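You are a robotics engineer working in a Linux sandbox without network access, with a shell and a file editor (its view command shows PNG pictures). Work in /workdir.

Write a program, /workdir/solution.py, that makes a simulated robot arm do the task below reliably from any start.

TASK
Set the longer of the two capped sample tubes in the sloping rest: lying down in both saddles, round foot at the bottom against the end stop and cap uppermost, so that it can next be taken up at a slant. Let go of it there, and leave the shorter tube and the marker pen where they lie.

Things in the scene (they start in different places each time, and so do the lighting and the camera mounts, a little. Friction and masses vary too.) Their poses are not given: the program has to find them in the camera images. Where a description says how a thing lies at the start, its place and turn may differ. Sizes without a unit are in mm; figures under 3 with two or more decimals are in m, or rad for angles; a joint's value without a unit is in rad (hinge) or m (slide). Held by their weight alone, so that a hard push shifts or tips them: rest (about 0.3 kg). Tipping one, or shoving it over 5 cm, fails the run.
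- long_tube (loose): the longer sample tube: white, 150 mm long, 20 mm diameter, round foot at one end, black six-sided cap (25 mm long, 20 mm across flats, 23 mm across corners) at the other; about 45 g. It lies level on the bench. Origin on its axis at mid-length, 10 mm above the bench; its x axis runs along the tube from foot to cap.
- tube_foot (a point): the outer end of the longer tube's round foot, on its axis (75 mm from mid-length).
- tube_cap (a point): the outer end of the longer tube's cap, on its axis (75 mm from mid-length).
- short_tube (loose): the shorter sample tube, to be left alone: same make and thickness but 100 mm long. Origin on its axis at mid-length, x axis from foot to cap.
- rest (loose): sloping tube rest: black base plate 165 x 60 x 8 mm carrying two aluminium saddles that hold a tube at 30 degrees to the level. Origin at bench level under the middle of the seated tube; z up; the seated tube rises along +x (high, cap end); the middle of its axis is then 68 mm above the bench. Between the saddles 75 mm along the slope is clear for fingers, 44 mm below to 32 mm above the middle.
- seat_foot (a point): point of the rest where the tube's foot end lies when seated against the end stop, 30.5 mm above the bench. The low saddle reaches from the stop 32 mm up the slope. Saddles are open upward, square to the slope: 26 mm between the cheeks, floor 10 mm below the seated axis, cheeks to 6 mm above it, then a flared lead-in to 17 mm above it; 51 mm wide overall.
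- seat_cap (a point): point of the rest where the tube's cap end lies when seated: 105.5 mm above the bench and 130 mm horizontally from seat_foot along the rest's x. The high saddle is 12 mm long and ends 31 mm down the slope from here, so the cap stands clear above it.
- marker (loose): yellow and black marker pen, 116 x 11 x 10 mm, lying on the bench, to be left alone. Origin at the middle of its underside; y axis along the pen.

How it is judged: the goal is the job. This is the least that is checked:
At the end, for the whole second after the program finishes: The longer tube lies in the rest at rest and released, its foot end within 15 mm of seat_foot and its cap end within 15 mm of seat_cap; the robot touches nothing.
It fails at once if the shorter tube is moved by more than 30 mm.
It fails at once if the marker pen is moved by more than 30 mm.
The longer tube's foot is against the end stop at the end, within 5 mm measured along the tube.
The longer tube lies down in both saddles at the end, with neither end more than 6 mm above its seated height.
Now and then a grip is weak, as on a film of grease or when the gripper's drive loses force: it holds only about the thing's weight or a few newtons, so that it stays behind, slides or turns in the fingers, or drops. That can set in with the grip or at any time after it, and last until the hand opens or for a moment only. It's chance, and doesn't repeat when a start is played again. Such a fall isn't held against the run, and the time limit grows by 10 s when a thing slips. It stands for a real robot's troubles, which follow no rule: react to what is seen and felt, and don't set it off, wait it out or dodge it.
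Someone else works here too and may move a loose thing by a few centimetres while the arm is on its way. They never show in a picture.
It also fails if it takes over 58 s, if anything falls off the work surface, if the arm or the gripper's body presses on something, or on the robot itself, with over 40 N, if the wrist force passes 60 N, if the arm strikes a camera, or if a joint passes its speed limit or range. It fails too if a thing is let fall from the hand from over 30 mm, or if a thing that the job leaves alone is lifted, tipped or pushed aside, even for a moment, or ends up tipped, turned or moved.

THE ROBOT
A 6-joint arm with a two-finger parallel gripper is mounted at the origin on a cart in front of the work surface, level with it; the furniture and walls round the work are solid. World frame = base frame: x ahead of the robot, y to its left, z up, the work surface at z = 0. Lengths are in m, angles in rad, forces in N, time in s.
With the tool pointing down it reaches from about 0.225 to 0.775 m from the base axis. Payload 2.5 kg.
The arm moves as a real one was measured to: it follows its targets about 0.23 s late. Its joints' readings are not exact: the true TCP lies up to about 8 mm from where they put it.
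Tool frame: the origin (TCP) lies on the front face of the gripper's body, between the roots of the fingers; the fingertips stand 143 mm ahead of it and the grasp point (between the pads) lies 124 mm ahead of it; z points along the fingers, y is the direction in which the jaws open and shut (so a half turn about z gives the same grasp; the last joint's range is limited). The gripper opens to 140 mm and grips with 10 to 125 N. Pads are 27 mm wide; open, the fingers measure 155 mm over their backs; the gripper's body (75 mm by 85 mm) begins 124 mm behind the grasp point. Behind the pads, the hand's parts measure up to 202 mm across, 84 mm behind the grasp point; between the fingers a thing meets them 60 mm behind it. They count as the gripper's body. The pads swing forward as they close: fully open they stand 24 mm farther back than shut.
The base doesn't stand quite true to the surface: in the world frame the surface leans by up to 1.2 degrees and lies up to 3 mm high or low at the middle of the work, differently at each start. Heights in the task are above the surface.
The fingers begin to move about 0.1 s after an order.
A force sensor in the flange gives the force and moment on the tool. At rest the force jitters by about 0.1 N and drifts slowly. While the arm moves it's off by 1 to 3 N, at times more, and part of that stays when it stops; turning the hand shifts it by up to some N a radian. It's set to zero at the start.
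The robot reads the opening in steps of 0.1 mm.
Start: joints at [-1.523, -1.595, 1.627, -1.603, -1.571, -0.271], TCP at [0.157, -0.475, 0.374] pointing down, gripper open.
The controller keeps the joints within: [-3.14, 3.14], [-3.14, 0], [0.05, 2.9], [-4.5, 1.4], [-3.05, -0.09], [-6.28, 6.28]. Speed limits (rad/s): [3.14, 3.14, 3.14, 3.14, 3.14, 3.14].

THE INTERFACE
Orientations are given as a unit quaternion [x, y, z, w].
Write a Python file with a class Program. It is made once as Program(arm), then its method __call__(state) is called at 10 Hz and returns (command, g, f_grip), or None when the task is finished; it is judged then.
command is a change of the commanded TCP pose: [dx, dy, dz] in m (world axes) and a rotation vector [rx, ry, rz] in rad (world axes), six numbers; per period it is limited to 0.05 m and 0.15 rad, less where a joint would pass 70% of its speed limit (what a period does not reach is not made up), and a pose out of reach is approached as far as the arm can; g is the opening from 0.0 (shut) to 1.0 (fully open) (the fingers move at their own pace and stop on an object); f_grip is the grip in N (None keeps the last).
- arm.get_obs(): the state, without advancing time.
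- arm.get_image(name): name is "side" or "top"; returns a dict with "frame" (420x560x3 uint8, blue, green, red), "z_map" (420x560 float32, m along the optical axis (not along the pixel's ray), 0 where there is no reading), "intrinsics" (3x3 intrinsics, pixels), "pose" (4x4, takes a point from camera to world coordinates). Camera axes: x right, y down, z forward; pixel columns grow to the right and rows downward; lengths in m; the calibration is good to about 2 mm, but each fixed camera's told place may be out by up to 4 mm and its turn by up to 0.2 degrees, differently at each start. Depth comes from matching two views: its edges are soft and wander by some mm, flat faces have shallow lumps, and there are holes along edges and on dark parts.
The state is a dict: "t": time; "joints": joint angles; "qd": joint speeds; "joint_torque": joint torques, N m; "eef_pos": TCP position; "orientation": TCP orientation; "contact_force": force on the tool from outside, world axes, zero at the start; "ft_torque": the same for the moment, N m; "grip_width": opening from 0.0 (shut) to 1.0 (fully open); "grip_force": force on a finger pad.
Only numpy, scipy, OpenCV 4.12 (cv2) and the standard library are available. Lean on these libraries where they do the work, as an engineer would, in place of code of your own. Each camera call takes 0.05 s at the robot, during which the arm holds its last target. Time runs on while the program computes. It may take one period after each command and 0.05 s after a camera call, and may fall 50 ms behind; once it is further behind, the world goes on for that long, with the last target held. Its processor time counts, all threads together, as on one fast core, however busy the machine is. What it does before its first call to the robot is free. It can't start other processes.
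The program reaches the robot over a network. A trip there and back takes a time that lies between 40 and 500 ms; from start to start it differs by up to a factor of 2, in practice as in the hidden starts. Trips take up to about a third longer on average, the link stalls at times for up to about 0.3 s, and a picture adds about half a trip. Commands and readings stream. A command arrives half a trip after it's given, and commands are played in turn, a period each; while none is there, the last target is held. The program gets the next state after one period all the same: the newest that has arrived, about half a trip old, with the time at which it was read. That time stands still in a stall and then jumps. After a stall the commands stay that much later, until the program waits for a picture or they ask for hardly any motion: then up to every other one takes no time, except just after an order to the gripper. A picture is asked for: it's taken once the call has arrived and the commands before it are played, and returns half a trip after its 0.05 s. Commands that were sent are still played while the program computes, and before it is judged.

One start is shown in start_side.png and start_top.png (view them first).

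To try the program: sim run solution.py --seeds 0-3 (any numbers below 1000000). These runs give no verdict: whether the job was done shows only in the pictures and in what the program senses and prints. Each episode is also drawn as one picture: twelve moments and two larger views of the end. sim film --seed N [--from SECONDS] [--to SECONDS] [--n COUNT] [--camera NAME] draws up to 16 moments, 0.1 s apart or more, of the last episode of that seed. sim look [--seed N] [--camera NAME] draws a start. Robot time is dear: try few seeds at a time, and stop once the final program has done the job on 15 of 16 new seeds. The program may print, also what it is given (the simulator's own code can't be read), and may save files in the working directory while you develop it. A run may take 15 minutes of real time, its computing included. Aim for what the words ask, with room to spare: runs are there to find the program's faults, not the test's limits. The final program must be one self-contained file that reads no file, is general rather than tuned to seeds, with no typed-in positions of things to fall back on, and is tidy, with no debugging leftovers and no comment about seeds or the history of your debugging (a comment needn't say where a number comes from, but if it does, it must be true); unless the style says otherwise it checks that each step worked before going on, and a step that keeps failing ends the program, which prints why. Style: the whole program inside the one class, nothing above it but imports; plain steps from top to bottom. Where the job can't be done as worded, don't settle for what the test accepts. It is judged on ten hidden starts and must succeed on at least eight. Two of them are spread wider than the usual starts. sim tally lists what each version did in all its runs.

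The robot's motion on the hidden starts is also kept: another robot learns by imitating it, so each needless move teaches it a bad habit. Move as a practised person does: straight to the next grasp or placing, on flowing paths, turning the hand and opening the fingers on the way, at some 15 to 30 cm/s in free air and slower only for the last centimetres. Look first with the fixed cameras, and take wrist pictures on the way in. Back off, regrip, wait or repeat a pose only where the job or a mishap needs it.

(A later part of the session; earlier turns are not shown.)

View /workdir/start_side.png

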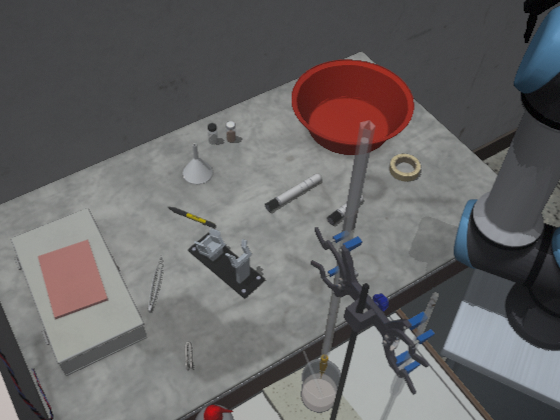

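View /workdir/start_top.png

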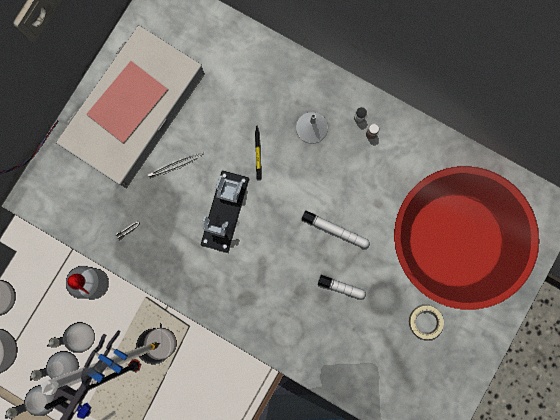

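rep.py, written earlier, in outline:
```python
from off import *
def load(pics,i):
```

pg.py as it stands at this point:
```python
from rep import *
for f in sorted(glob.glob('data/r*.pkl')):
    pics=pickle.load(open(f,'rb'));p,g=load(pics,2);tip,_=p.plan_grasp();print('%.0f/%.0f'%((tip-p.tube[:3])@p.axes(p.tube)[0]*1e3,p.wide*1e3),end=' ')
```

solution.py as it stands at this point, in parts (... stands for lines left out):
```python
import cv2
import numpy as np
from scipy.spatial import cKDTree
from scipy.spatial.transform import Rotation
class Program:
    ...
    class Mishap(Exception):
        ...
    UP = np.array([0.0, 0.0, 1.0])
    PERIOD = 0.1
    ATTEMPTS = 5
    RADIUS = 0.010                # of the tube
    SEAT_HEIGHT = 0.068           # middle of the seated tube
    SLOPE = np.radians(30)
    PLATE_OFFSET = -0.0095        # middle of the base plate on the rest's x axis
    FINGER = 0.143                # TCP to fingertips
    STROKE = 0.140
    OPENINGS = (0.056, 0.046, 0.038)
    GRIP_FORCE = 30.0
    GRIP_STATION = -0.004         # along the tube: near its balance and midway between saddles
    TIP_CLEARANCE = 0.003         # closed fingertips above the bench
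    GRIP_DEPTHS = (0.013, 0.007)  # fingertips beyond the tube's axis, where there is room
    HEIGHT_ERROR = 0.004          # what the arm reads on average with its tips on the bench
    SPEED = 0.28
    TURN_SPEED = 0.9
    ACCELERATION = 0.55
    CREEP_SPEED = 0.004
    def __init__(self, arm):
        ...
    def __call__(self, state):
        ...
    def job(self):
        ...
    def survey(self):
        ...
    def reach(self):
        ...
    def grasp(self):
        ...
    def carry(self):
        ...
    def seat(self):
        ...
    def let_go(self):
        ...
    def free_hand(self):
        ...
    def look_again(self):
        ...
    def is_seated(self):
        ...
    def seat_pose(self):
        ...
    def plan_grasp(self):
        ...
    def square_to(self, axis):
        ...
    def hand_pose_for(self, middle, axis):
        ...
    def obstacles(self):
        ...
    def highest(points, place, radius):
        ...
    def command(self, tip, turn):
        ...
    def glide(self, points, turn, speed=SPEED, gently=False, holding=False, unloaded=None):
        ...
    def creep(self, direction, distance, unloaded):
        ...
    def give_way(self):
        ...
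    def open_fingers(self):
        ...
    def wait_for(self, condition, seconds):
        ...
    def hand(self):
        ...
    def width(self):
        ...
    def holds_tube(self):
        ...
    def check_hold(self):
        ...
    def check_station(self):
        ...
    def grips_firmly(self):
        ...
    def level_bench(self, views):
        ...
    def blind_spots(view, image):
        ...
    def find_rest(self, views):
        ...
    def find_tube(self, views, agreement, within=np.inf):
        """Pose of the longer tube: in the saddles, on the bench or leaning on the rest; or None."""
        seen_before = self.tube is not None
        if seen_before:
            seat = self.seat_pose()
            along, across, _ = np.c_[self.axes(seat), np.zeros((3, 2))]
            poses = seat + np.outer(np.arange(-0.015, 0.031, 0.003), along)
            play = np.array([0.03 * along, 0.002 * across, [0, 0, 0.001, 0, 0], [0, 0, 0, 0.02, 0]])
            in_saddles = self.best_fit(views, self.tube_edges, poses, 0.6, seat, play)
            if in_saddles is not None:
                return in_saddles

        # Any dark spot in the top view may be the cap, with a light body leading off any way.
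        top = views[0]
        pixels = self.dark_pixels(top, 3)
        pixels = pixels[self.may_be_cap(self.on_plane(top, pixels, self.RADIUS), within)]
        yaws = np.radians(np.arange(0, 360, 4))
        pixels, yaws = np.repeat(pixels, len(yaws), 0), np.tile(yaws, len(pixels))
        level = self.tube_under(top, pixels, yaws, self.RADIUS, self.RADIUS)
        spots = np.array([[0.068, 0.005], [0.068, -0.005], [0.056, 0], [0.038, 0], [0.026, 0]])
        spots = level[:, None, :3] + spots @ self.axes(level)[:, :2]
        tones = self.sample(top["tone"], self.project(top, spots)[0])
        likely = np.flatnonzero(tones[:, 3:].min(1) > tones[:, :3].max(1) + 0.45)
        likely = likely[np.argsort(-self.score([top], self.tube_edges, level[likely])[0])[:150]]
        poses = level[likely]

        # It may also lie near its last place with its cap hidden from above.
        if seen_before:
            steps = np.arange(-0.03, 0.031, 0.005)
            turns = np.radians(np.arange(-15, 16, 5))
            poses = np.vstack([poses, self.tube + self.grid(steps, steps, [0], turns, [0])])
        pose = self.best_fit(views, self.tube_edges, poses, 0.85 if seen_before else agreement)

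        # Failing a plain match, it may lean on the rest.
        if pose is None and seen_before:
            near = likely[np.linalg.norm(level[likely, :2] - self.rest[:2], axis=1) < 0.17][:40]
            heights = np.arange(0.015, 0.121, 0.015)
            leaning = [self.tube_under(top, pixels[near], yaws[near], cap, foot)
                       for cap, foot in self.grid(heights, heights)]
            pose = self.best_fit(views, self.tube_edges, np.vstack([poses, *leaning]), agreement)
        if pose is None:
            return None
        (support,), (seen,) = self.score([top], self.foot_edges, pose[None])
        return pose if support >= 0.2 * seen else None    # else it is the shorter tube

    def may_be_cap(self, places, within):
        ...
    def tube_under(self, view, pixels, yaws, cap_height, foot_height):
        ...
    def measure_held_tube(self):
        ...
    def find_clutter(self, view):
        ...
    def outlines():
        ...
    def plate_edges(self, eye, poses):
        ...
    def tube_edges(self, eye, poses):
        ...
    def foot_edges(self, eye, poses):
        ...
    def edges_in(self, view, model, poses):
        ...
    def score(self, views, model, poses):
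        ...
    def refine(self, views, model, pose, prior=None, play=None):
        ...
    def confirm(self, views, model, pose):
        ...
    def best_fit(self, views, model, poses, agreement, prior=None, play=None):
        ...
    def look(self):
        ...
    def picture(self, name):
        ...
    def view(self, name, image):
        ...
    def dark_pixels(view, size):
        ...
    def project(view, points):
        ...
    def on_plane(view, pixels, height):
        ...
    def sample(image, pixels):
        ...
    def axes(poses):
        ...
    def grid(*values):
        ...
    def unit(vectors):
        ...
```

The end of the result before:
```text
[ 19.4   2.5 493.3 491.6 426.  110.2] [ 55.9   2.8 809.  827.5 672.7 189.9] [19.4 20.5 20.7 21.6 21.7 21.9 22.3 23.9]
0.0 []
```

```bash
cd /workdir; export OMP_NUM_THREADS=1; cat > fp.py <<'E'
from rep import *
A=[]
for f in sorted(glob.glob('data/r*.pkl')):
    pics=pickle.load(open(f,'rb'))
    for i,x in enumerate(pics):
        if i<2 or x['n']!='top' or x['ph']=='seat' or i+1>=len(pics) or pics[i+1]['n']!='side': continue
        p,g=load(pics,i);p.blind['side']=p.blind_spots(p.view('side',pics[1]['im']),pics[1]['im']);vs=[p.view(x['n'],x['im']) for x in g]
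        r=p.find_rest(vs);p.rest=p.rest if r is None else r
        bf=p.best_fit
        def b(v,m,x,a,*k):
            q=bf(v,m,x,-1,*k)
            A.append(0 if q is None else np.divide(*p.score(v,m,q[None]))[0]);return 1
        p.best_fit=b;p.find_tube(vs,.7)
print(np.sort(A).round(2).tolist())
E
python3 fp.py; awk 'length>100{print FILENAME":"FNR": "length}' solution.py; cat solution.py
```

```text
[0.0, 0.0, 0.0, 0.0, 0.0, 0.0, 0.0, 0.0, 0.0, 0.0, 0.0, 0.0, 0.0, 0.0, 0.0, 0.0, 0.0, 0.0, 0.0, 0.0, 0.0, 0.0, 0.0, 0.0, 0.0, 0.0, 0.0, 0.0, 0.0, 0.0, 0.0, 0.0, 0.0, 0.0, 0.0, 0.23, 0.26, 0.27, 0.3, 0.72, 0.78, 0.8, 0.8, 0.84, 0.85, 0.86, 0.86, 0.9, 0.9, 0.9, 0.91, 0.91, 0.91, 0.91, 0.92, 0.92, 0.92, 0.92, 0.93, 0.93, 0.94, 0.94, 0.94, 0.95, 0.96, 0.96, 0.97, 0.97, 0.97]
solution.py:285: 103
solution.py:289: 104
import cv2
import numpy as np
from scipy.spatial import cKDTree
from scipy.spatial.transform import Rotation


class Program:
    """Lays the longer sample tube in the sloping rest.

    job() lists the steps. A step that moves the arm is a generator that yields one command
    per period; a step that finds it has not worked raises Mishap.

    All geometry is in the bench frame (the world frame levelled to the bench), in m and rad.
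    The pose of a thing is [x, y, z, yaw, pitch]; the hand's place is that of its fingertips.
    """

    class Mishap(Exception):
        """A step did not work; the message says why."""

    UP = np.array([0.0, 0.0, 1.0])
    PERIOD = 0.1
    ATTEMPTS = 5

    RADIUS = 0.010                # of the tube
    SEAT_HEIGHT = 0.068           # middle of the seated tube
    SLOPE = np.radians(30)
    PLATE_OFFSET = -0.0095        # middle of the base plate on the rest's x axis

    FINGER = 0.143                # TCP to fingertips
    STROKE = 0.140
    OPENINGS = (0.056, 0.046, 0.038)
    GRIP_FORCE = 30.0
    GRIP_STATION = -0.004         # along the tube: near its balance and midway between saddles
    TIP_CLEARANCE = 0.003         # closed fingertips above the bench
    GRIP_DEPTHS = (0.013, 0.007)  # fingertips beyond the tube's axis, where there is room
    HEIGHT_ERROR = 0.004          # what the arm reads on average with its tips on the bench

    SPEED = 0.28
    TURN_SPEED = 0.9
    ACCELERATION = 0.55
    CREEP_SPEED = 0.004

    def __init__(self, arm):
        self.arm = arm
        self.state = None
        self.level = Rotation.identity()      # bench frame to world frame, with self.origin
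        self.origin = np.zeros(3)
        self.camera_shift = {"top": np.zeros(3), "side": np.zeros(3)}
        self.blind = {"top": False, "side": False}    # pixels behind tall furniture
        self.tip = self.turn = None           # commanded pose of the hand
        self.opening, self.force = self.STROKE, self.GRIP_FORCE
        self.wide = self.OPENINGS[0]          # the opening chosen for the present grasp
        self.height_error = self.HEIGHT_ERROR
        self.height_doubt = 0.0               # grows with each missed or lost grasp
        self.rest = self.tube = None
        self.clutter = np.empty((0, 3))       # points on everything else on the bench
        self.in_hand = None                   # the held tube's middle and axis, in hand axes
        self.free_spot = None                 # the pose from which the tube was first taken up
        self.plate_outline, self.tube_outline = self.outlines()
        self.steps = self.job()

    def __call__(self, state):
        self.state = state
        return next(self.steps, None)

    # ------------------------------------------------------------------ the job

    def job(self):
        try:
            self.survey()
            for _ in range(self.ATTEMPTS):
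                try:
                    yield from self.reach()
                    yield from self.grasp()
                    yield from self.carry()
                    yield from self.seat()
                    yield from self.let_go()
                except self.Mishap as mishap:
                    print(f"Mishap: {mishap}.")
                    yield from self.free_hand()
                yield from self.look_again()
                if self.is_seated():
                    print("Done: the tube lies in the rest.")
                    return
            print(f"Stopped: the tube is not seated after {self.ATTEMPTS} attempts.")
        except self.Mishap as mishap:
            print(f"Stopped: {mishap}.")

    def survey(self):
        """Find the bench, the rest, the tube and the other things before moving."""
        images = {name: self.arm.get_image(name) for name in ("top", "side")}
        top, side = (self.view(*item) for item in images.items())
        self.level_bench([top, side])
        self.blind["side"] = self.blind_spots(side, images["side"])
        self.tip, self.turn = self.hand()
        top, side = (self.view(*item) for item in images.items())
        self.rest = self.find_rest([top])
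        if self.rest is None:
            raise self.Mishap("the rest is not to be seen")

        # The two cameras disagree by some mm: shift both so that they agree on the rest.
        from_side = self.find_rest([side])
        if from_side is not None and np.linalg.norm(from_side[:3] - self.rest[:3]) < 0.025:
            gap = from_side[:3] - self.rest[:3]
            self.camera_shift = {"top": 0.4 * gap, "side": -0.6 * gap}
            self.rest[:3] += 0.4 * gap
            top, side = (self.view(*item) for item in images.items())

        self.tube = self.find_tube([top], 0.7)
        if self.tube is None:
            raise self.Mishap("the longer tube is not to be seen")
        self.tube = self.refine([top, side], self.tube_edges, self.tube)[0]
        self.clutter = self.find_clutter(top)

    def reach(self):
        """Go to just short of the tube, and see there whether it or the rest has been moved."""
        tip, turn = self.plan_grasp()
        short = (self.tip - tip) * [1, 1, 0]
        hover = tip - 0.07 * turn.apply(self.UP) + short * 0.04 / max(np.linalg.norm(short), 0.04)
        hover[2] = max(hover[2], self.highest(self.obstacles(), hover, 0.07) + 0.03)
        bend = 0.2 * self.tip + 0.8 * hover
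        bend[2] = max(self.tip[2], self.highest(self.obstacles(), bend, 0.12) + 0.08, hover[2])
        yield from self.glide([bend, hover], turn)

        views = [self.picture("top")]
        tube = self.confirm(views, self.tube_edges, self.tube)
        if tube is None:
            views.append(self.picture("side"))
            tube = self.confirm(views, self.tube_edges, self.tube)
        if tube is None:
            tube = self.find_tube(views, 0.7, within=0.11)
        if tube is None:
            raise self.Mishap("the tube is no longer where it was")
        self.tube = tube
        rest = self.find_rest(views)
        if rest is not None:
            self.rest = rest

    def grasp(self):
        """Lower the fingers round the tube and close them."""
        tip, turn = self.plan_grasp()
        down = turn.apply(self.UP)
        on_bench = self.tube[2] < self.RADIUS + 0.001
        feel = on_bench and self.height_doubt >= 1      # then find the bench's height by touch
        unloaded = self.arm.get_obs()["contact_force"]
        height = max((tip - self.tip) @ down, 0.05)
        path = [tip - height * down, tip - 0.7 * height * down, tip]
        if (yield from self.glide(path, turn, gently=True, unloaded=unloaded)):
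            raise self.Mishap("the fingers struck something on the way down")

        touch = yield from self.creep(down, 0.012 if feel else 0.0, unloaded)
        if touch is not None:
            swing = 0.021 * (self.opening / self.STROKE) ** 2         # pads advance on closing
            if feel:
                self.height_error, self.height_doubt = touch[2] + swing, 0.0
            yield self.command(touch - (swing + self.TIP_CLEARANCE) * down, turn)
        elif feel:
            raise self.Mishap("the bench was not felt")
        if on_bench and self.free_spot is None:
            self.free_spot = self.tube

        for _ in range(3):
            for opening in np.linspace(self.wide, 0.0, 4)[1:]:
                self.opening = opening
                yield self.command(self.tip, turn)
            if (yield from self.wait_for(self.grips_firmly, 1.0)):
                break
            if not self.holds_tube():
                self.height_doubt += 1
                raise self.Mishap("the grasp missed")
            print("The grip is weak: gripping again.")
            yield from self.open_fingers()
        else:
            raise self.Mishap("the grip stays weak")
        middle = self.tube[:3] + self.height_error * self.UP - self.tip
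        self.in_hand = turn.inv().apply([middle, self.axes(self.tube)[0]])
        self.check_station()

    def carry(self):
        """Lift the tube and bring it, turned to the slope, beside and above the saddles."""
        seat = self.seat_pose()
        along, across, _ = self.axes(seat)
        hover = seat[:3] + 0.055 * self.UP
        hover += np.copysign(0.085, (self.tip - hover) @ across) * across
        hover[2] = max(hover[2], self.highest(self.clutter, hover, 0.09) + 0.06)
        tip, turn = self.hand_pose_for(hover, along)
        lift = self.tip - max(0.15 - self.tip[2], 0.08) * self.turn.apply(self.UP)
        bend = 0.3 * lift + 0.7 * tip
        bend[2] = tip[2] + 0.035
        yield from self.glide([lift, bend, tip], turn, holding=True)

    def seat(self):
        """Measure the held tube against the rest, and lower it until it is felt to bear."""
        for _ in range(2):
            for _ in range(3):
                yield self.command(self.tip, self.turn)
            self.measure_held_tube()
            hover = self.tip, self.turn
            seat = self.seat_pose()
            along, _, normal = self.axes(seat)
            tip, turn = self.hand_pose_for(seat[:3] - 0.0015 * along, along)

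            # In square to the slope, a little short of the stop; then straight down, which
            # brings the tube to the floor and, aimed a shade beyond it, the foot to the stop.
            above = [tip + 0.006 * along + height * normal for height in (0.055, 0.040, 0.020)]
            unloaded = self.state["contact_force"]
            struck = yield from self.glide(above + [tip + 0.006 * self.UP], turn, gently=True,
                                           holding=True, unloaded=unloaded)
            if not struck:
                touch = yield from self.creep(-self.UP, 0.010, unloaded)
                if touch is not None:
                    yield self.command(touch, turn)
                return
            print("The tube or a finger met the rest too soon: looking again.")
            yield from self.glide(above[::-1] + [hover[0]], hover[1], holding=True)
        raise self.Mishap("the tube does not go into the saddles")

    def let_go(self):
        """Open the fingers and draw them back."""
        self.force = self.GRIP_FORCE
        yield from self.open_fingers()
        back = self.tip - 0.04 * self.turn.apply(self.UP)
        yield from self.glide([back, back + 0.03 * self.UP], self.turn)

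    def free_hand(self):
        """After a mishap: lay down the tube if it is still carried, and get the hand clear."""
        carried = self.holds_tube() and self.in_hand is not None and self.free_spot is not None
        if carried:
            tip, turn = self.hand_pose_for(self.free_spot[:3], self.axes(self.free_spot)[0])
            lift = self.tip - 0.06 * self.turn.apply(self.UP)
            yield from self.glide([lift, tip + 0.17 * self.UP, tip + 0.10 * self.UP], turn)
            self.force = 10.0                 # lets a tube that hangs askew swing level
            yield from self.glide([tip + 0.004 * self.UP], turn, gently=True, speed=0.06,
                                  unloaded=self.state["contact_force"])
        below = max(self.highest(self.obstacles(), self.tip, 0.04), self.tube[2])
        if carried or self.tip[2] < below + 0.03:
            yield from self.let_go()
        else:
            self.opening = self.wide
            yield self.command(self.tip, self.turn)

    def look_again(self):
        """Find the rest and the tube anew, swinging the arm aside only if it hides them."""
        self.in_hand = None
        for swing, agreement in ((0.0, 0.75), (0.3, 0.7), (0.3, 0.55)):
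            if swing:
                aside = Rotation.from_rotvec(-swing * self.UP).apply(self.tip)
                aside[2] = 0.2
                heading = self.turn.apply([1, 0, 0]) * [1, 1, 0]
                yield from self.glide([np.r_[self.tip[:2], 0.2], aside],
                                      self.square_to(self.unit(heading)))
            views = self.look()
            rest = self.find_rest(views)
            if rest is None:
                continue
            self.rest = rest
            tube = self.find_tube(views, agreement)
            if tube is not None:
                self.tube = tube
                return
        raise self.Mishap("the tube or the rest is not to be seen any more")

    def is_seated(self):
        """Whether the tube, as last seen, lies down in both saddles against the stop."""
        seat = self.seat_pose()
        axes = self.axes(seat)
        half = 0.075 * (self.axes(self.tube)[0] - axes[0])
        ends = (self.tube[:3] - seat[:3] + np.array([-half, half])) @ axes.T
        return bool(np.all(np.abs(ends) < [0.004, 0.006, 0.005]))

    # ------------------------------------------------------------------ planning

    def seat_pose(self):
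        return self.rest + [0, 0, self.SEAT_HEIGHT, 0, self.SLOPE]

    def plan_grasp(self):
        """Hand pose for a grasp near the tube's middle with most room; sets the opening for it."""
        axes = self.axes(self.tube)
        if abs(self.tube[4]) > np.radians(50):
            raise self.Mishap("the tube stands too steeply to be grasped")
        points = (self.obstacles() - self.tube[:3]) @ axes.T
        x, y, z = points[np.abs(points[:, :2]).max(1) < 0.15].T
        depths = np.minimum(self.GRIP_DEPTHS, self.tube[2] - self.TIP_CLEARANCE)
        options = []
        for shift, opening, depth in self.grid(np.arange(-0.056, 0.073, 0.008), self.OPENINGS, depths):
            station, above_tips = self.GRIP_STATION + shift, z + depth
            half_width = np.where(above_tips < 0.05, 0.014, 0.02)
            half_span = opening / 2 + 0.009 + 0.5 * np.maximum(above_tips - 0.02, 0)
            gaps = np.max([np.abs(x - station) - half_width, np.abs(y) - half_span, -2 * above_tips], 0)
            room = gaps.min(initial=opening / 2 - self.RADIUS)
            if room > 0.002:
                merit = min(room, 0.010) + 0.1 * room - 0.12 * abs(shift) + 0.2 * depth
                options.append((merit, station, depth, opening))
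        if not options:
            raise self.Mishap("there is no room for the fingers beside the tube")
        _, station, depth, self.wide = max(options)
        self.opening = self.wide
        tip = self.tube[:3] + station * axes[0] - depth * axes[2]
        return tip + self.height_error * self.UP, self.square_to(axes[0])

    def square_to(self, axis):
        """The nearer of the two hand turns that point down onto a line along axis."""
        across = self.unit(np.cross(axis, self.UP))
        hand = np.c_[axis, across, np.cross(axis, across)]
< truncated lines 308-536 >
...f.foot_edges, pose[None])
        return pose if support >= 0.2 * seen else None    # else it is the shorter tube

    def may_be_cap(self, places, within):
        """Which places are clear of the other things, and near enough to the cap's last place."""
        if self.tube is None:
            return np.ones(len(places), bool)
        cap = self.tube[:3] + 0.0625 * self.axes(self.tube)[0]
        return ((cKDTree(self.clutter[:, :2]).query(places[:, :2])[0] > 0.004)
                & (np.linalg.norm(places[:, :2] - cap[:2], axis=1) < within))

    def tube_under(self, view, pixels, yaws, cap_height, foot_height):
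        """Poses of the tube with its cap seen at these pixels and its ends at these heights."""
        pitch = np.full(len(yaws), np.arcsin((cap_height - foot_height) / 0.13))
        poses = np.c_[self.on_plane(view, pixels, cap_height), yaws, pitch]
        poses[:, :3] -= 0.0625 * self.axes(poses)[:, 0]
        return poses

    def measure_held_tube(self):
        """See where the tube is in the hand, and where the rest now is."""
        views = self.look()
        self.check_hold()
        rest = self.find_rest(views)
        if rest is None:
            raise self.Mishap("the rest is no longer where it was")
        self.rest = rest

        tip, turn = self.hand()
        tip = tip - self.height_error * self.UP
        middle, axis = tip + turn.apply(self.in_hand[0]), turn.apply(self.in_hand[1])
        expected = np.r_[middle, np.arctan2(axis[1], axis[0]), np.arcsin(axis[2])]
        axes = np.c_[self.axes(expected), np.zeros((3, 2))]
        slides, sways = np.arange(-0.03, 0.031, 0.003), np.arange(-0.015, 0.016, 0.003)
        poses = expected + self.grid(slides, sways, [-0.008, -0.004, 0, 0.004, 0.008]) @ axes

        # Height and slope are known from the grasp; the place along and across much less so.
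        play = np.vstack([np.diag([0.006, 0.006, 0.0015, 0.008, 0.004]), 0.008 * axes[0]])
        pose = self.best_fit(views, self.tube_edges, poses, 0.5, expected, play)
        if pose is None:
            swung = self.grid(slides[::2], sways[::2], np.radians(np.arange(-80, 81, 5)))
            swung = expected + swung @ [axes[0], axes[1], [0, 0, 0, 0, 1]]
            if self.best_fit(views, self.tube_edges, swung, 0.6) is None:
                pose = self.best_fit(views[:1], self.tube_edges, poses, 0.5, expected, play)
        if pose is None:
            raise self.Mishap("the tube has turned in the fingers")
        self.in_hand = turn.inv().apply([pose[:3] - tip, self.axes(pose)[0]])
        self.check_station()

    def find_clutter(self, view):
        """Points on whatever stands out from the bench, other than the tube and the rest."""
        points = view["points"].copy()
        points[..., 2] -= np.median(points[view["reachable"] & (np.abs(points[..., 2]) < 0.03), 2])
        points[..., 2] = cv2.medianBlur(points[..., 2], 5)
        # The pen is too low for the depth map, but shows as dark and, unlike a shadow, thin.
        thin = cv2.morphologyEx(view["dark"].astype(np.uint8), cv2.MORPH_TOPHAT, np.ones((9, 9)))
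        thin = cv2.morphologyEx(thin, cv2.MORPH_OPEN, np.ones((3, 3))) > 0
        points = points[view["reachable"] & ((points[..., 2] > 0.009) | thin)][::2]
        points[:, 2] = np.maximum(points[:, 2], 0.011)
        on_tube = np.abs((points - self.tube[:3]) @ self.axes(self.tube)[:2].T) < [0.088, 0.024]
        on_rest = np.abs((points - self.rest[:3]) @ self.axes(self.rest)[:2].T) < [0.105, 0.042]
        return points[~on_tube.all(1) & ~on_rest.all(1)]

    # ------------------------------------------------------------------ matching outlines
    # An outline model gives, for a camera and N poses, points on the thing's edges, the
    # direction from each towards its lighter side, and the contrast to expect there.

    @staticmethod
    def outlines():
        """Edge points of the plate and the tube: x, y, z, lighter way (x, y), contrast, weight."""
        plate = [(x, sign * 0.03, 0, 0, sign, 0.5, 1)
                 for sign in (1, -1) for x in np.linspace(-0.078, 0.078, 20)]
        plate += [(sign * 0.0825, y, 0, sign, 0, 0.5, 1)
                  for sign in (1, -1) for y in np.linspace(-0.026, 0.026, 10)]
        body = [(x, sign * 0.0092, 0, 0, -sign, 0.14, 0.8)
                for sign in (1, -1) for x in np.linspace(-0.063, 0.042, 15)]
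        cap = [(x, sign * 0.0107, 0, 0, sign, 0.5, 1)
               for sign in (1, -1) for x in np.linspace(0.054, 0.071, 4)]
        # Where cap meets body counts most: it looks the same against any background.
        rims = [(x, y, np.sqrt(0.0105 ** 2 - y ** 2), sign, 0, contrast, weight)
                for x, sign, contrast, weight in ((0.049, -1, 0.9, 4), (0.075, 1, 0.5, 0.6))
                for y in np.linspace(-0.006, 0.006, 5)]
        return np.array(plate), np.array(body + cap + rims)

    def plate_edges(self, eye, poses):
        table, axes = self.plate_outline, self.axes(poses)[:, :2]
        points = poses[:, None, :3] + (table[:, :2] + [self.PLATE_OFFSET, 0]) @ axes
        outward = table[:, 3:5] @ axes
        far = np.einsum("nik,nik->ni", eye - points, outward) < 0
        points[..., 2] += 0.008 * far         # the far edges seen are those of the top face
        return points, outward, table[:, 5:].T

    def tube_edges(self, eye, poses):
        table, along = self.tube_outline, self.axes(poses)[:, 0]
        sight = self.unit(eye - poses[:, :3])
        across = self.unit(np.cross(along, sight))
        axes = np.stack([along, across, np.cross(across, along)], 1)
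        local = np.repeat(table[None, :, :3], len(poses), 0)
        local[(along * sight).sum(1) > 0, -5:, 2] *= -1     # end face in view: its farther rim
        return poses[:, None, :3] + local @ axes, table[:, 3:5] @ axes[:, :2], table[:, 5:].T

    def foot_edges(self, eye, poses):
        points, lighter, (contrast, weight) = self.tube_edges(eye, poses)
        return points, lighter, (contrast, weight * (self.tube_outline[:, 0] < -0.03))

    def edges_in(self, view, model, poses):
        """A model's edges in a picture: pixels, directions, contrasts, weights (0 if hidden)."""
        points, lighter, (contrast, weight) = model(view["eye"], poses)
        pixels, depth = self.project(view, points)
        lighter = self.unit(self.project(view, points + 0.001 * lighter)[0] - pixels)
        visible = self.sample(view["front"], pixels) > depth - 0.04
        return pixels, lighter, contrast, weight * visible

    def score(self, views, model, poses):
        """For each pose: weight of the edges borne out less those belied, and of all in view."""
        support, seen = np.zeros((2, len(poses)))
        for first in range(0, len(poses), 250):
            batch = slice(first, first + 250)
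            for view in views:
                pixels, lighter, contrast, weight = self.edges_in(view, model, poses[batch])
                step = (self.sample(view["tone"], pixels + 2.2 * lighter)
                        - self.sample(view["darkest"], pixels - 0.9 * lighter))
                support[batch] += (np.clip(3 * step / contrast - 2, -1, 1) * weight).sum(1)
                seen[batch] += weight.sum(1)
        return support, seen

    def refine(self, views, model, pose, prior=None, play=None):
        """Draw a pose onto the nearest edges, to a fraction of a pixel. Returns its score too.

        The rows of play are the ways in which the pose may differ from prior, each of the size
        to expect. Without them, a thing that lies on the bench stays on it; any other is free.
        """
        if play is None:
            flat = pose[2] < self.RADIUS + 0.001 and abs(pose[4]) < 0.01
            prior, play = pose, np.diag([0.02, 0.02, 0.005, 0.2, 0.03])[[0, 1, 3] if flat else ...]
        amounts = (pose - prior) @ np.linalg.pinv(play)
        nudges = 0.01 * np.vstack([np.zeros(5), play])
        for reach in (3.0, 2.5, 2.0, 1.5):
            steps = np.arange(-reach, reach + 0.1, 0.25)
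            misses, slopes = [], []
            for view in views:
                poses = prior + amounts @ play + nudges
                pixels, lighter, contrast, weight = self.edges_in(view, model, poses)
                across = lighter[0][:, None]
                line = pixels[0][:, None] + steps[:, None] * across
                rise = (self.sample(view["grey"], line + 0.5 * across)
                        - self.sample(view["grey"], line - 0.5 * across))
                peak = rise.argmax(1)
                strong = rise.max(1) > 0.15 * contrast * self.sample(view["grey"], pixels[0])
                good = (weight[0] > 0) & strong & (peak > 0) & (peak < len(steps) - 1)
                misses.append(steps[peak[good]])
                slopes.append(((pixels[1:] - pixels[0]) * lighter[0]).sum(2).T[good] / 0.01)
            misses, slopes = np.concatenate(misses), np.vstack(slopes)
            change = np.zeros(len(play))
            for scale in (reach, 1.0, 0.6, 0.4, 0.4):       # least squares, outliers played down
                trust = 1 / np.sqrt(1 + ((misses - slopes @ change) / scale) ** 2)
                change = np.linalg.lstsq(np.vstack([slopes * trust[:, None], np.eye(len(play))]),
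                                         np.r_[misses * trust, -amounts], rcond=None)[0]
            amounts = amounts + change
        pose = prior + amounts @ play
        (support,), (seen,) = self.score(views, model, pose[None])
        return pose, support, seen

    def confirm(self, views, model, pose):
        """The refined pose if the thing is plainly seen where it is expected, else None."""
        fitted, support, seen = self.refine(views, model, pose)
        near = np.all(np.abs(fitted - pose) < [0.004, 0.004, 0.004, 0.05, 0.05])
        return fitted if near and support > max(30, 0.6 * seen) else None

    def best_fit(self, views, model, poses, agreement, prior=None, play=None):
        """The best candidate pose, refined, or None if its score falls short of this share."""
        if len(poses) == 0:
            return None
        support, seen = self.score(views, model, poses)
        order = np.argsort(0.4 * seen - support)[:4]
        fits = [self.refine(views, model, poses[i], prior, play) for i in order]
        pose, support, seen = max(fits, key=lambda fit: fit[1] - 0.4 * fit[2])
        return pose if support > max(25, agreement * seen) else None

    # ------------------------------------------------------------------ pictures and geometry

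    def look(self):
        """Both cameras' views. If the arm has stopped short of its target, go on from there."""
        views = [self.picture("top"), self.picture("side")]
        self.state = self.arm.get_obs()
        still = np.abs(self.state["qd"]).max() < 0.01
        if still and np.linalg.norm(self.hand()[0] - self.tip) > 0.002:
            self.tip, self.turn = self.hand()
        return views

    def picture(self, name):
        return self.view(name, self.arm.get_image(name))

    def view(self, name, image):
        """A picture prepared for matching, with its camera placed in the bench frame."""
        view = {"K": image["intrinsics"],
                "R": self.level.inv().as_matrix() @ image["pose"][:3, :3],
                "eye": (self.level.inv().apply(image["pose"][:3, 3] - self.origin)
                        + self.camera_shift[name])}
        colour = cv2.GaussianBlur(image["frame"].astype(np.float32), (0, 0), 0.6)
        view["grey"] = cv2.transform(colour, np.full((1, 3), 1 / 3))
        view["tone"] = cv2.log(view["grey"] + 5)
        view["darkest"] = cv2.erode(view["tone"], np.ones((3, 3)))

        # Holes in the depth map line the edges of near things: fill them from the near side.
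        depth = np.where(image["z_map"] > 0, image["z_map"], np.float32(9))
        view["front"] = np.where(depth < 9, depth, cv2.erode(depth, np.ones((9, 9))))
        rows, columns = np.indices(depth.shape, np.float32)
        rays = cv2.transform(cv2.merge([columns, rows, np.ones_like(rows)]),
                             view["R"] @ np.linalg.inv(view["K"]))
        on_bench = -np.float32(view["eye"][2]) / rays[..., 2]
        filled = np.where(view["front"] < 9, view["front"], on_bench)
        view["points"] = rays * filled[..., None] + view["eye"].astype(np.float32)
        view["front"][self.blind[name]] = 0

        x, y, z = cv2.split(view["points"])
        radius = cv2.magnitude(x, y)
        view["reachable"] = (radius > 0.25) & (radius < 0.8) & (z > -0.03) & (z < 0.16)
        bench_grey = np.median(view["grey"][::4, ::4][view["reachable"][::4, ::4]])
        blue, green, red = cv2.split(colour)
        most, least = cv2.max(cv2.max(blue, green), red), cv2.min(cv2.min(blue, green), red)
        view["dark"] = (most < 0.56 * bench_grey) & (most - least < 0.2 * bench_grey)
        return view

    @staticmethod
    def dark_pixels(view, size):
        """A sparse set of the darkest pixels that have a dark square of this size around them."""
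        dark = cv2.erode((view["dark"] & view["reachable"]).astype(np.uint8), np.ones((size, size)))
        rows, columns = 2 * np.array(np.nonzero(dark[::2, ::2]))
        order = np.argsort(view["grey"][rows, columns])[:1000]
        return np.c_[columns, rows][order]

    @staticmethod
    def project(view, points):
        """Pixels and depths of points."""
        camera = view["K"] @ view["R"].T
        scaled = camera @ points.reshape(-1, 3).T - (camera @ view["eye"])[:, None]
        shape = points.shape[:-1]
        return (scaled[:2] / scaled[2]).T.reshape(*shape, 2), scaled[2].reshape(shape)

    @staticmethod
    def on_plane(view, pixels, height):
        rays = np.c_[pixels, np.ones(len(pixels))] @ (view["R"] @ np.linalg.inv(view["K"])).T
        return view["eye"] + rays * (height - view["eye"][2]) / rays[:, 2:]

    @staticmethod
    def sample(image, pixels):
        """Interpolated values of an image; 0 outside it."""
        rows = pixels.reshape(-1, pixels.shape[-2], 2).astype(np.float32)
        parts = [cv2.remap(image, rows[i:i + 30000], None, cv2.INTER_LINEAR)
                 for i in range(0, len(rows), 30000)]
        return np.vstack(parts or [rows[..., 0]]).reshape(pixels.shape[:-1])

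    @staticmethod
    def axes(poses):
        """Rows: the x (along), y (across) and z (normal) axes of a pose, or of each of many."""
        (cos_yaw, cos_pitch), (sin_yaw, sin_pitch) = np.cos(poses.T[3:]), np.sin(poses.T[3:])
        return np.array([[cos_yaw * cos_pitch, -sin_yaw, -cos_yaw * sin_pitch],
                         [sin_yaw * cos_pitch, cos_yaw, -sin_yaw * sin_pitch],
                         [sin_pitch, 0 * sin_yaw, cos_pitch]]).T

    @staticmethod
    def grid(*values):
        return np.stack(np.meshgrid(*values, indexing="ij"), -1).reshape(-1, len(values))

    @staticmethod
    def unit(vectors):
        return vectors / np.sqrt(np.einsum("...k,...k", vectors, vectors))[..., None]
```

```bash
cd /workdir; python3 - <<'E'
s=open('solution.py').read()
def sub(a,b,new):
    global s
    i=s.index(a); j=s.index(b,i); s=s[:i]+new+s[j:]
def rep(a,b):
    global s
    assert a in s,a
    s=s.replace(a,b)
sub("        options = []\n","        if not options",'''        shifts = np.arange(-0.056, 0.073, 0.008)
        options = []
        for shift, opening, depth in self.grid(shifts, self.OPENINGS, depths):
            station, above_tips = self.GRIP_STATION + shift, z + depth
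            half_width = np.where(above_tips < 0.05, 0.014, 0.02)
            half_span = opening / 2 + 0.009 + 0.5 * np.maximum(above_tips - 0.02, 0)
            gaps = [np.abs(x - station) - half_width, np.abs(y) - half_span, -2 * above_tips]
            room = np.max(gaps, 0).min(initial=opening / 2 - self.RADIUS)
            if room > 0.002:
                fits_between_saddles = abs(shift) < 0.02
                merit = min(room, 0.010) + 0.1 * room - 0.12 * abs(shift) + 0.2 * depth
                options.append((fits_between_saddles, merit, station, depth, opening))
''')
rep("_, station, depth, self.wide = max(options)","*_, station, depth, self.wide = max(options)")
rep("< [0.088, 0.024]","< [0.092, 0.032]")
rep("poses, 0.6, seat, play)","poses, 0.55, seat, play)")
rep("""        if pose is None:
            swung =""","""        if pose is None:                      # it has swung round, or the side view misleads
            swung =""")
rep("""            for _ in range(3):
                yield self.command(self.tip, self.turn)
            self.measure""","""            for _ in range(3):                # the arm follows late: let it arrive
                yield self.command(self.tip, self.turn)
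            self.measure""")
rep("""            prior, play = pose, np.diag([0.02, 0.02, 0.005, 0.2, 0.03])[[0, 1, 3] if flat else ...]
""","""            sizes = [0.02, 0.02, 0.0, 0.2, 0.0] if flat else [0.02, 0.02, 0.005, 0.2, 0.03]
            prior, play = pose, np.diag(sizes)
""")
rep('''        rows = pixels.reshape(-1, pixels.shape[-2], 2).astype(np.float32)
''','''        rows = pixels.reshape(-1, pixels.shape[-2], 2).astype(np.float32)    # remap limits rows
''')
open('solution.py','w').write(s)
E
awk 'length>100{print FNR}' solution.py; export OMP_NUM_THREADS=1; python3 pg.py; echo; python3 off.py | cut -c1-90; sim run solution.py --seeds 100-107 | sed 's/(forces smoothed.*limit)//' | grep -v printed:
```

```text
-4/56 -4/56 -4/56 -4/56 -4/56 -4/56 -4/56 -4/56 -4/56 -4/56 -4/56 -4/56 -4/56 -4/56 -4/56 -4/56 -4/56 -4/56 -4/56 -4/56 -4/56 -4/46 
seed 100: ran (16.47 s, 0.25 s of it while the program computed)
  peaks : {'wrist_N': 11.07, 'joint_speed': 0.38}
    Done: the tube lies in the rest.
seed 101: ran (18.64 s, 0.28 s of it while the program computed)
  peaks : {'wrist_N': 3.01, 'joint_speed': 0.25}
    Done: the tube lies in the rest.
seed 102: ran (18.53 s, 0.26 s of it while the program computed)
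  peaks : {'wrist_N': 14.36, 'joint_speed': 0.31}; upsets: ['long_tube was moved 26 mm at 2.9 s']
    Done: the tube lies in the rest.
seed 103: ran (16.34 s, 0.25 s of it while the program computed)
  peaks : {'wrist_N': 13.55, 'joint_speed': 0.3}; upsets: ['long_tube was moved 18 mm at 3.0 s']
    Done: the tube lies in the rest.
seed 104: ran (17.62 s, 0.27 s of it while the program computed)
  peaks : {'wrist_N': 13.25, 'joint_speed': 0.28}
    Done: the tube lies in the rest.
seed 105: ran (16.69 s, 0.15 s of it while the program computed)
  peaks : {'wrist_N': 14.01, 'joint_speed': 0.29}; upsets: ['long_tube was moved 29 mm at 3.1 s']
    Done: the tube lies in the rest.
seed 106: ran (18.08 s, 0.12 s of it while the program computed)
  peaks : {'wrist_N': 14.26, 'joint_speed': 0.23}
    Done: the tube lies in the rest.
seed 107: ran (16.93 s, 0.26 s of it while the program computed)
  peaks : {'wrist_N': 11.6, 'joint_speed': 0.38}
    Done: the tube lies in the rest.
seed 100 drawn, picture: /workdir/pics/film_49_100.png
seed 101 drawn, picture: /workdir/pics/film_49_101.png
seed 102 drawn, picture: /workdir/pics/film_49_102.png
seed 103 drawn, picture: /workdir/pics/film_49_103.png
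seed 104 drawn, picture: /workdir/pics/film_49_104.png
seed 105 drawn, picture: /workdir/pics/film_49_105.png
seed 106 drawn, picture: /workdir/pics/film_49_106.png
seed 107 drawn, picture: /workdir/pics/film_49_107.png
8 run
Traceback (most recent call last):
  File "/workdir/off.py", line 29, in <module>
    print(f[-7:-4],'%.2f'%t,p.rest*U,p.tube*U,p.camera_shift['top']*1e3,[np.ravel(p.score([v],m,x[None])) for m,x in((p.plate_edges,p.rest),(p.tube_edges,p.tube)) for v in vs],(p.refine(vs[1:],p.tube_edges,p.tube)[0]-p.refine(vs[:1],p.tube_edges,p.tube)[0])*U,p.plan_grasp()[2])
                                                                                                                                                                                                                                                                    ~~~~~~~~~~~~~~^^^
IndexError: tuple index out of range
```

```bash
cd /workdir; sim run solution.py --seeds 108-115 | sed 's/(forces smoothed.*limit)//' | grep -v -e printed: -e drawn; cat > mont.py <<'E'
import cv2,glob,numpy as np
T=[]
for s in range(100,116):
    im=cv2.imread(sorted(glob.glob('pics/film_*_%d.png'%s))[-1])
    t=np.hstack([im[800:1030,160:430],im[840:1070,770:1010]]);cv2.putText(t,str(s),(3,18),0,.7,(0,255,255),2);T.append(t)
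cv2.imwrite('v.png',cv2.resize(np.vstack([np.hstack(T[i:i+3]+[0*T[0]]*(3-len(T[i:i+3]))) for i in range(0,16,3)]),None,fx=1.25,fy=1.25,interpolation=2))
E
python3 mont.py
```

View /workdir/v.png

```text
seed 108: ran (20.21 s, 0.31 s of it while the program computed)
  peaks : {'wrist_N': 3.83, 'joint_speed': 0.3}; upsets: ['long_tube was moved 27 mm at 3.3 s']
    Done: the tube lies in the rest.
seed 109: ran (17.28 s, 0.3 s of it while the program computed)
  peaks : {'wrist_N': 11.13, 'joint_speed': 0.29}
    Done: the tube lies in the rest.
seed 110: ran (16.77 s, 0.33 s of it while the program computed)
  peaks : {'wrist_N': 13.85, 'joint_speed': 0.23}
    Done: the tube lies in the rest.
seed 111: ran (15.15 s, 0.29 s of it while the program computed)
  peaks : {'wrist_N': 11.92, 'joint_speed': 0.32}
    Done: the tube lies in the rest.
seed 112: ran (18.05 s, 0.22 s of it while the program computed)
  peaks : {'wrist_N': 12.95, 'joint_speed': 0.46}
    Done: the tube lies in the rest.
seed 113: ran (16.26 s, 0.19 s of it while the program computed)
  peaks : {'wrist_N': 11.01, 'joint_speed': 0.29}
    Done: the tube lies in the rest.
seed 114: ran (18.68 s, 0.27 s of it while the program computed)
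  peaks : {'wrist_N': 12.7, 'joint_speed': 0.26}
    Done: the tube lies in the rest.
seed 115: ran (16.13 s, 0.2 s of it while the program computed)
  peaks : {'wrist_N': 13.15, 'joint_speed': 0.29}
    Done: the tube lies in the rest.
8 run
```

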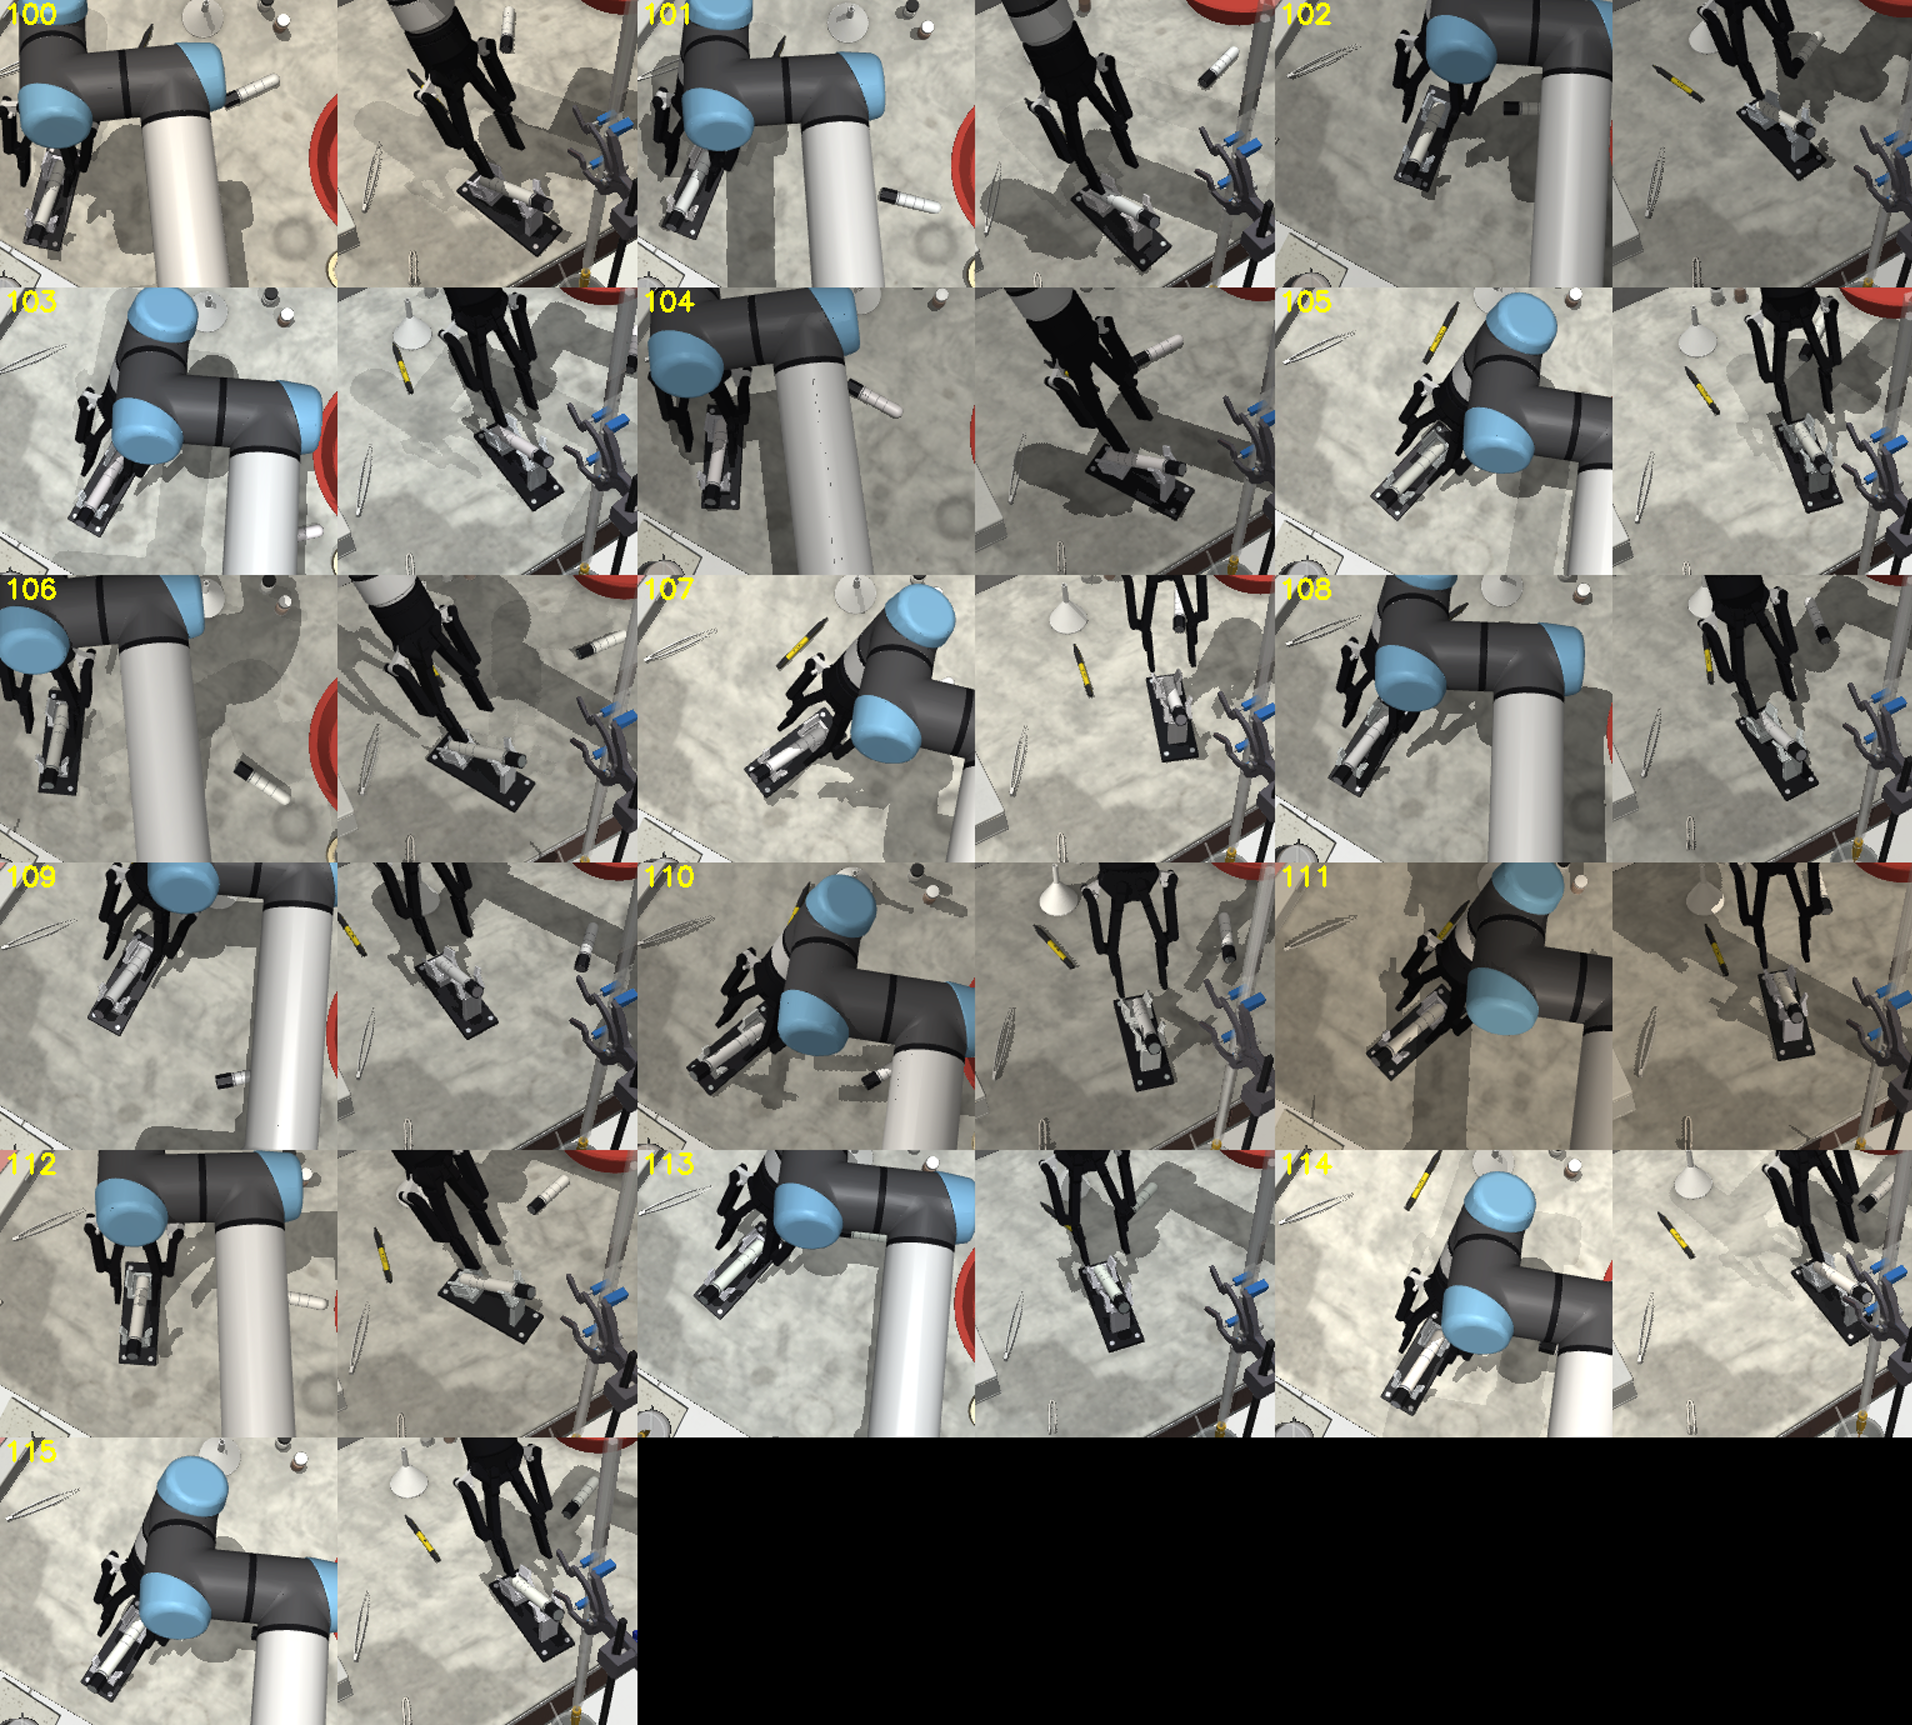

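```bash
cd /workdir; export OMP_NUM_THREADS=1; cat > mock.py <<'E'
from rep import *
from scipy.spatial.transform import Rotation as R
def drive(p,gen,bench=.005,tube=True):
    n=0;mx=0
    for c,g,f in gen:
        n+=1;mx=np.maximum(mx,[np.linalg.norm(c[:3]),np.linalg.norm(c[3:])]);st=dict(p.state)
        st['eef_pos']=st['eef_pos']+c[:3];st['orientation']=(R.from_rotvec(c[3:])*R.from_quat(st['orientation'])).as_quat()
        st['grip_width']=max(g,.127 if tube else 0);st['grip_force']=f*(g<.127 and tube);p.state=st
        st['contact_force']=np.array([0,0,2e4*max(0,bench-.0034-p.hand()[0][2])]);p.arm.d['st']=st
    return n,(mx*1e3).round(),(p.tip*1e3).round(1)
pics=pickle.load(open('data/r571_195.pkl','rb'));i=[k for k,x in enumerate(pics) if x['ph']=='seat'][0]
p,g=load(pics,i);p.state=dict(g[-1]['st'],contact_force=np.zeros(3));p.free_spot=p.tube
print('put down',drive(p,p.free_hand()),p.tube*U,p.force,p.opening)
p.in_hand=None;p.height_doubt=1;print('feel',drive(p,p.grasp()),p.height_error,p.height_doubt,p.in_hand[0]*1e3)
try: drive(p,p.carry(),tube=False)
except p.Mishap as m: print(m,p.height_doubt,drive(p,p.free_hand(),tube=False))
try: drive(p,p.grasp(),tube=False)
except p.Mishap as m: print(m,p.height_doubt)
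E
python3 mock.py; sim tally; grep -n -i -e seed -e debug -e 'open(' solution.py; wc -l solution.py
```

```text
put down (48, array([19., 88.]), array([542. , -38.9,  81. ])) [542.3 -34.9  10.   85.3   0. ] 30.0 0.056
feel (32, array([14.,  0.]), array([542. , -38.9,   7.7])) 0.004741369876576194 0.0 [-4.  0. -7.]
the tube slipped from the fingers 0.5 (9, array([16.,  0.]), array([542. , -38.9,  80.3]))
the grasp missed 1.5
versions 1-2: 12 runs
version 3, probe.py: 3 runs, on seeds 0-2; peak wrist force 60 N, highest fall 0 mm, largest shift of a thing to be left alone 0 mm
version 4, probe.py: 1 runs, on seeds 1; peak wrist force 33 N, highest fall 0 mm, largest shift of a thing to be left alone 0 mm
version 5, dev.py: 3 runs, on seeds 0-2; peak wrist force 40 N, highest fall 0 mm, largest shift of a thing to be left alone 0 mm
version 6, dev.py: 8 runs, on seeds 3-10; peak wrist force 50 N, highest fall 2 mm, largest shift of a thing to be left alone 1 mm
version 7, dev.py: 6 runs, on seeds 3-4,6-9; peak wrist force 13 N, highest fall 0 mm, largest shift of a thing to be left alone 0 mm
version 8, dev.py: 1 runs, on seeds 12; peak wrist force 21 N, highest fall 19 mm, largest shift of a thing to be left alone 0 mm
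version 9, dev.py: 1 runs, on seeds 13; peak wrist force 20 N, highest fall 1 mm, largest shift of a thing to be left alone 0 mm
version 10, dev.py: 1 runs, on seeds 14; peak wrist force 28 N, highest fall 6 mm, largest shift of a thing to be left alone 0 mm
version 11, dev.py: 2 runs, on seeds 15-16; peak wrist force 28 N, highest fall 82 mm, largest shift of a thing to be left alone 0 mm
version 12, dev.py: 2 runs, on seeds 17-18; peak wrist force 30 N, highest fall 22 mm, largest shift of a thing to be left alone 0 mm
version 13, dev.py: 1 runs, on seeds 19; peak wrist force 3 N, highest fall 62 mm, largest shift of a thing to be left alone 0 mm
version 14, solution.py as it stands: 16 runs, on seeds 100-115; peak wrist force 14 N, highest fall 0 mm, largest shift of a thing to be left alone 0 mm
802 solution.py
```

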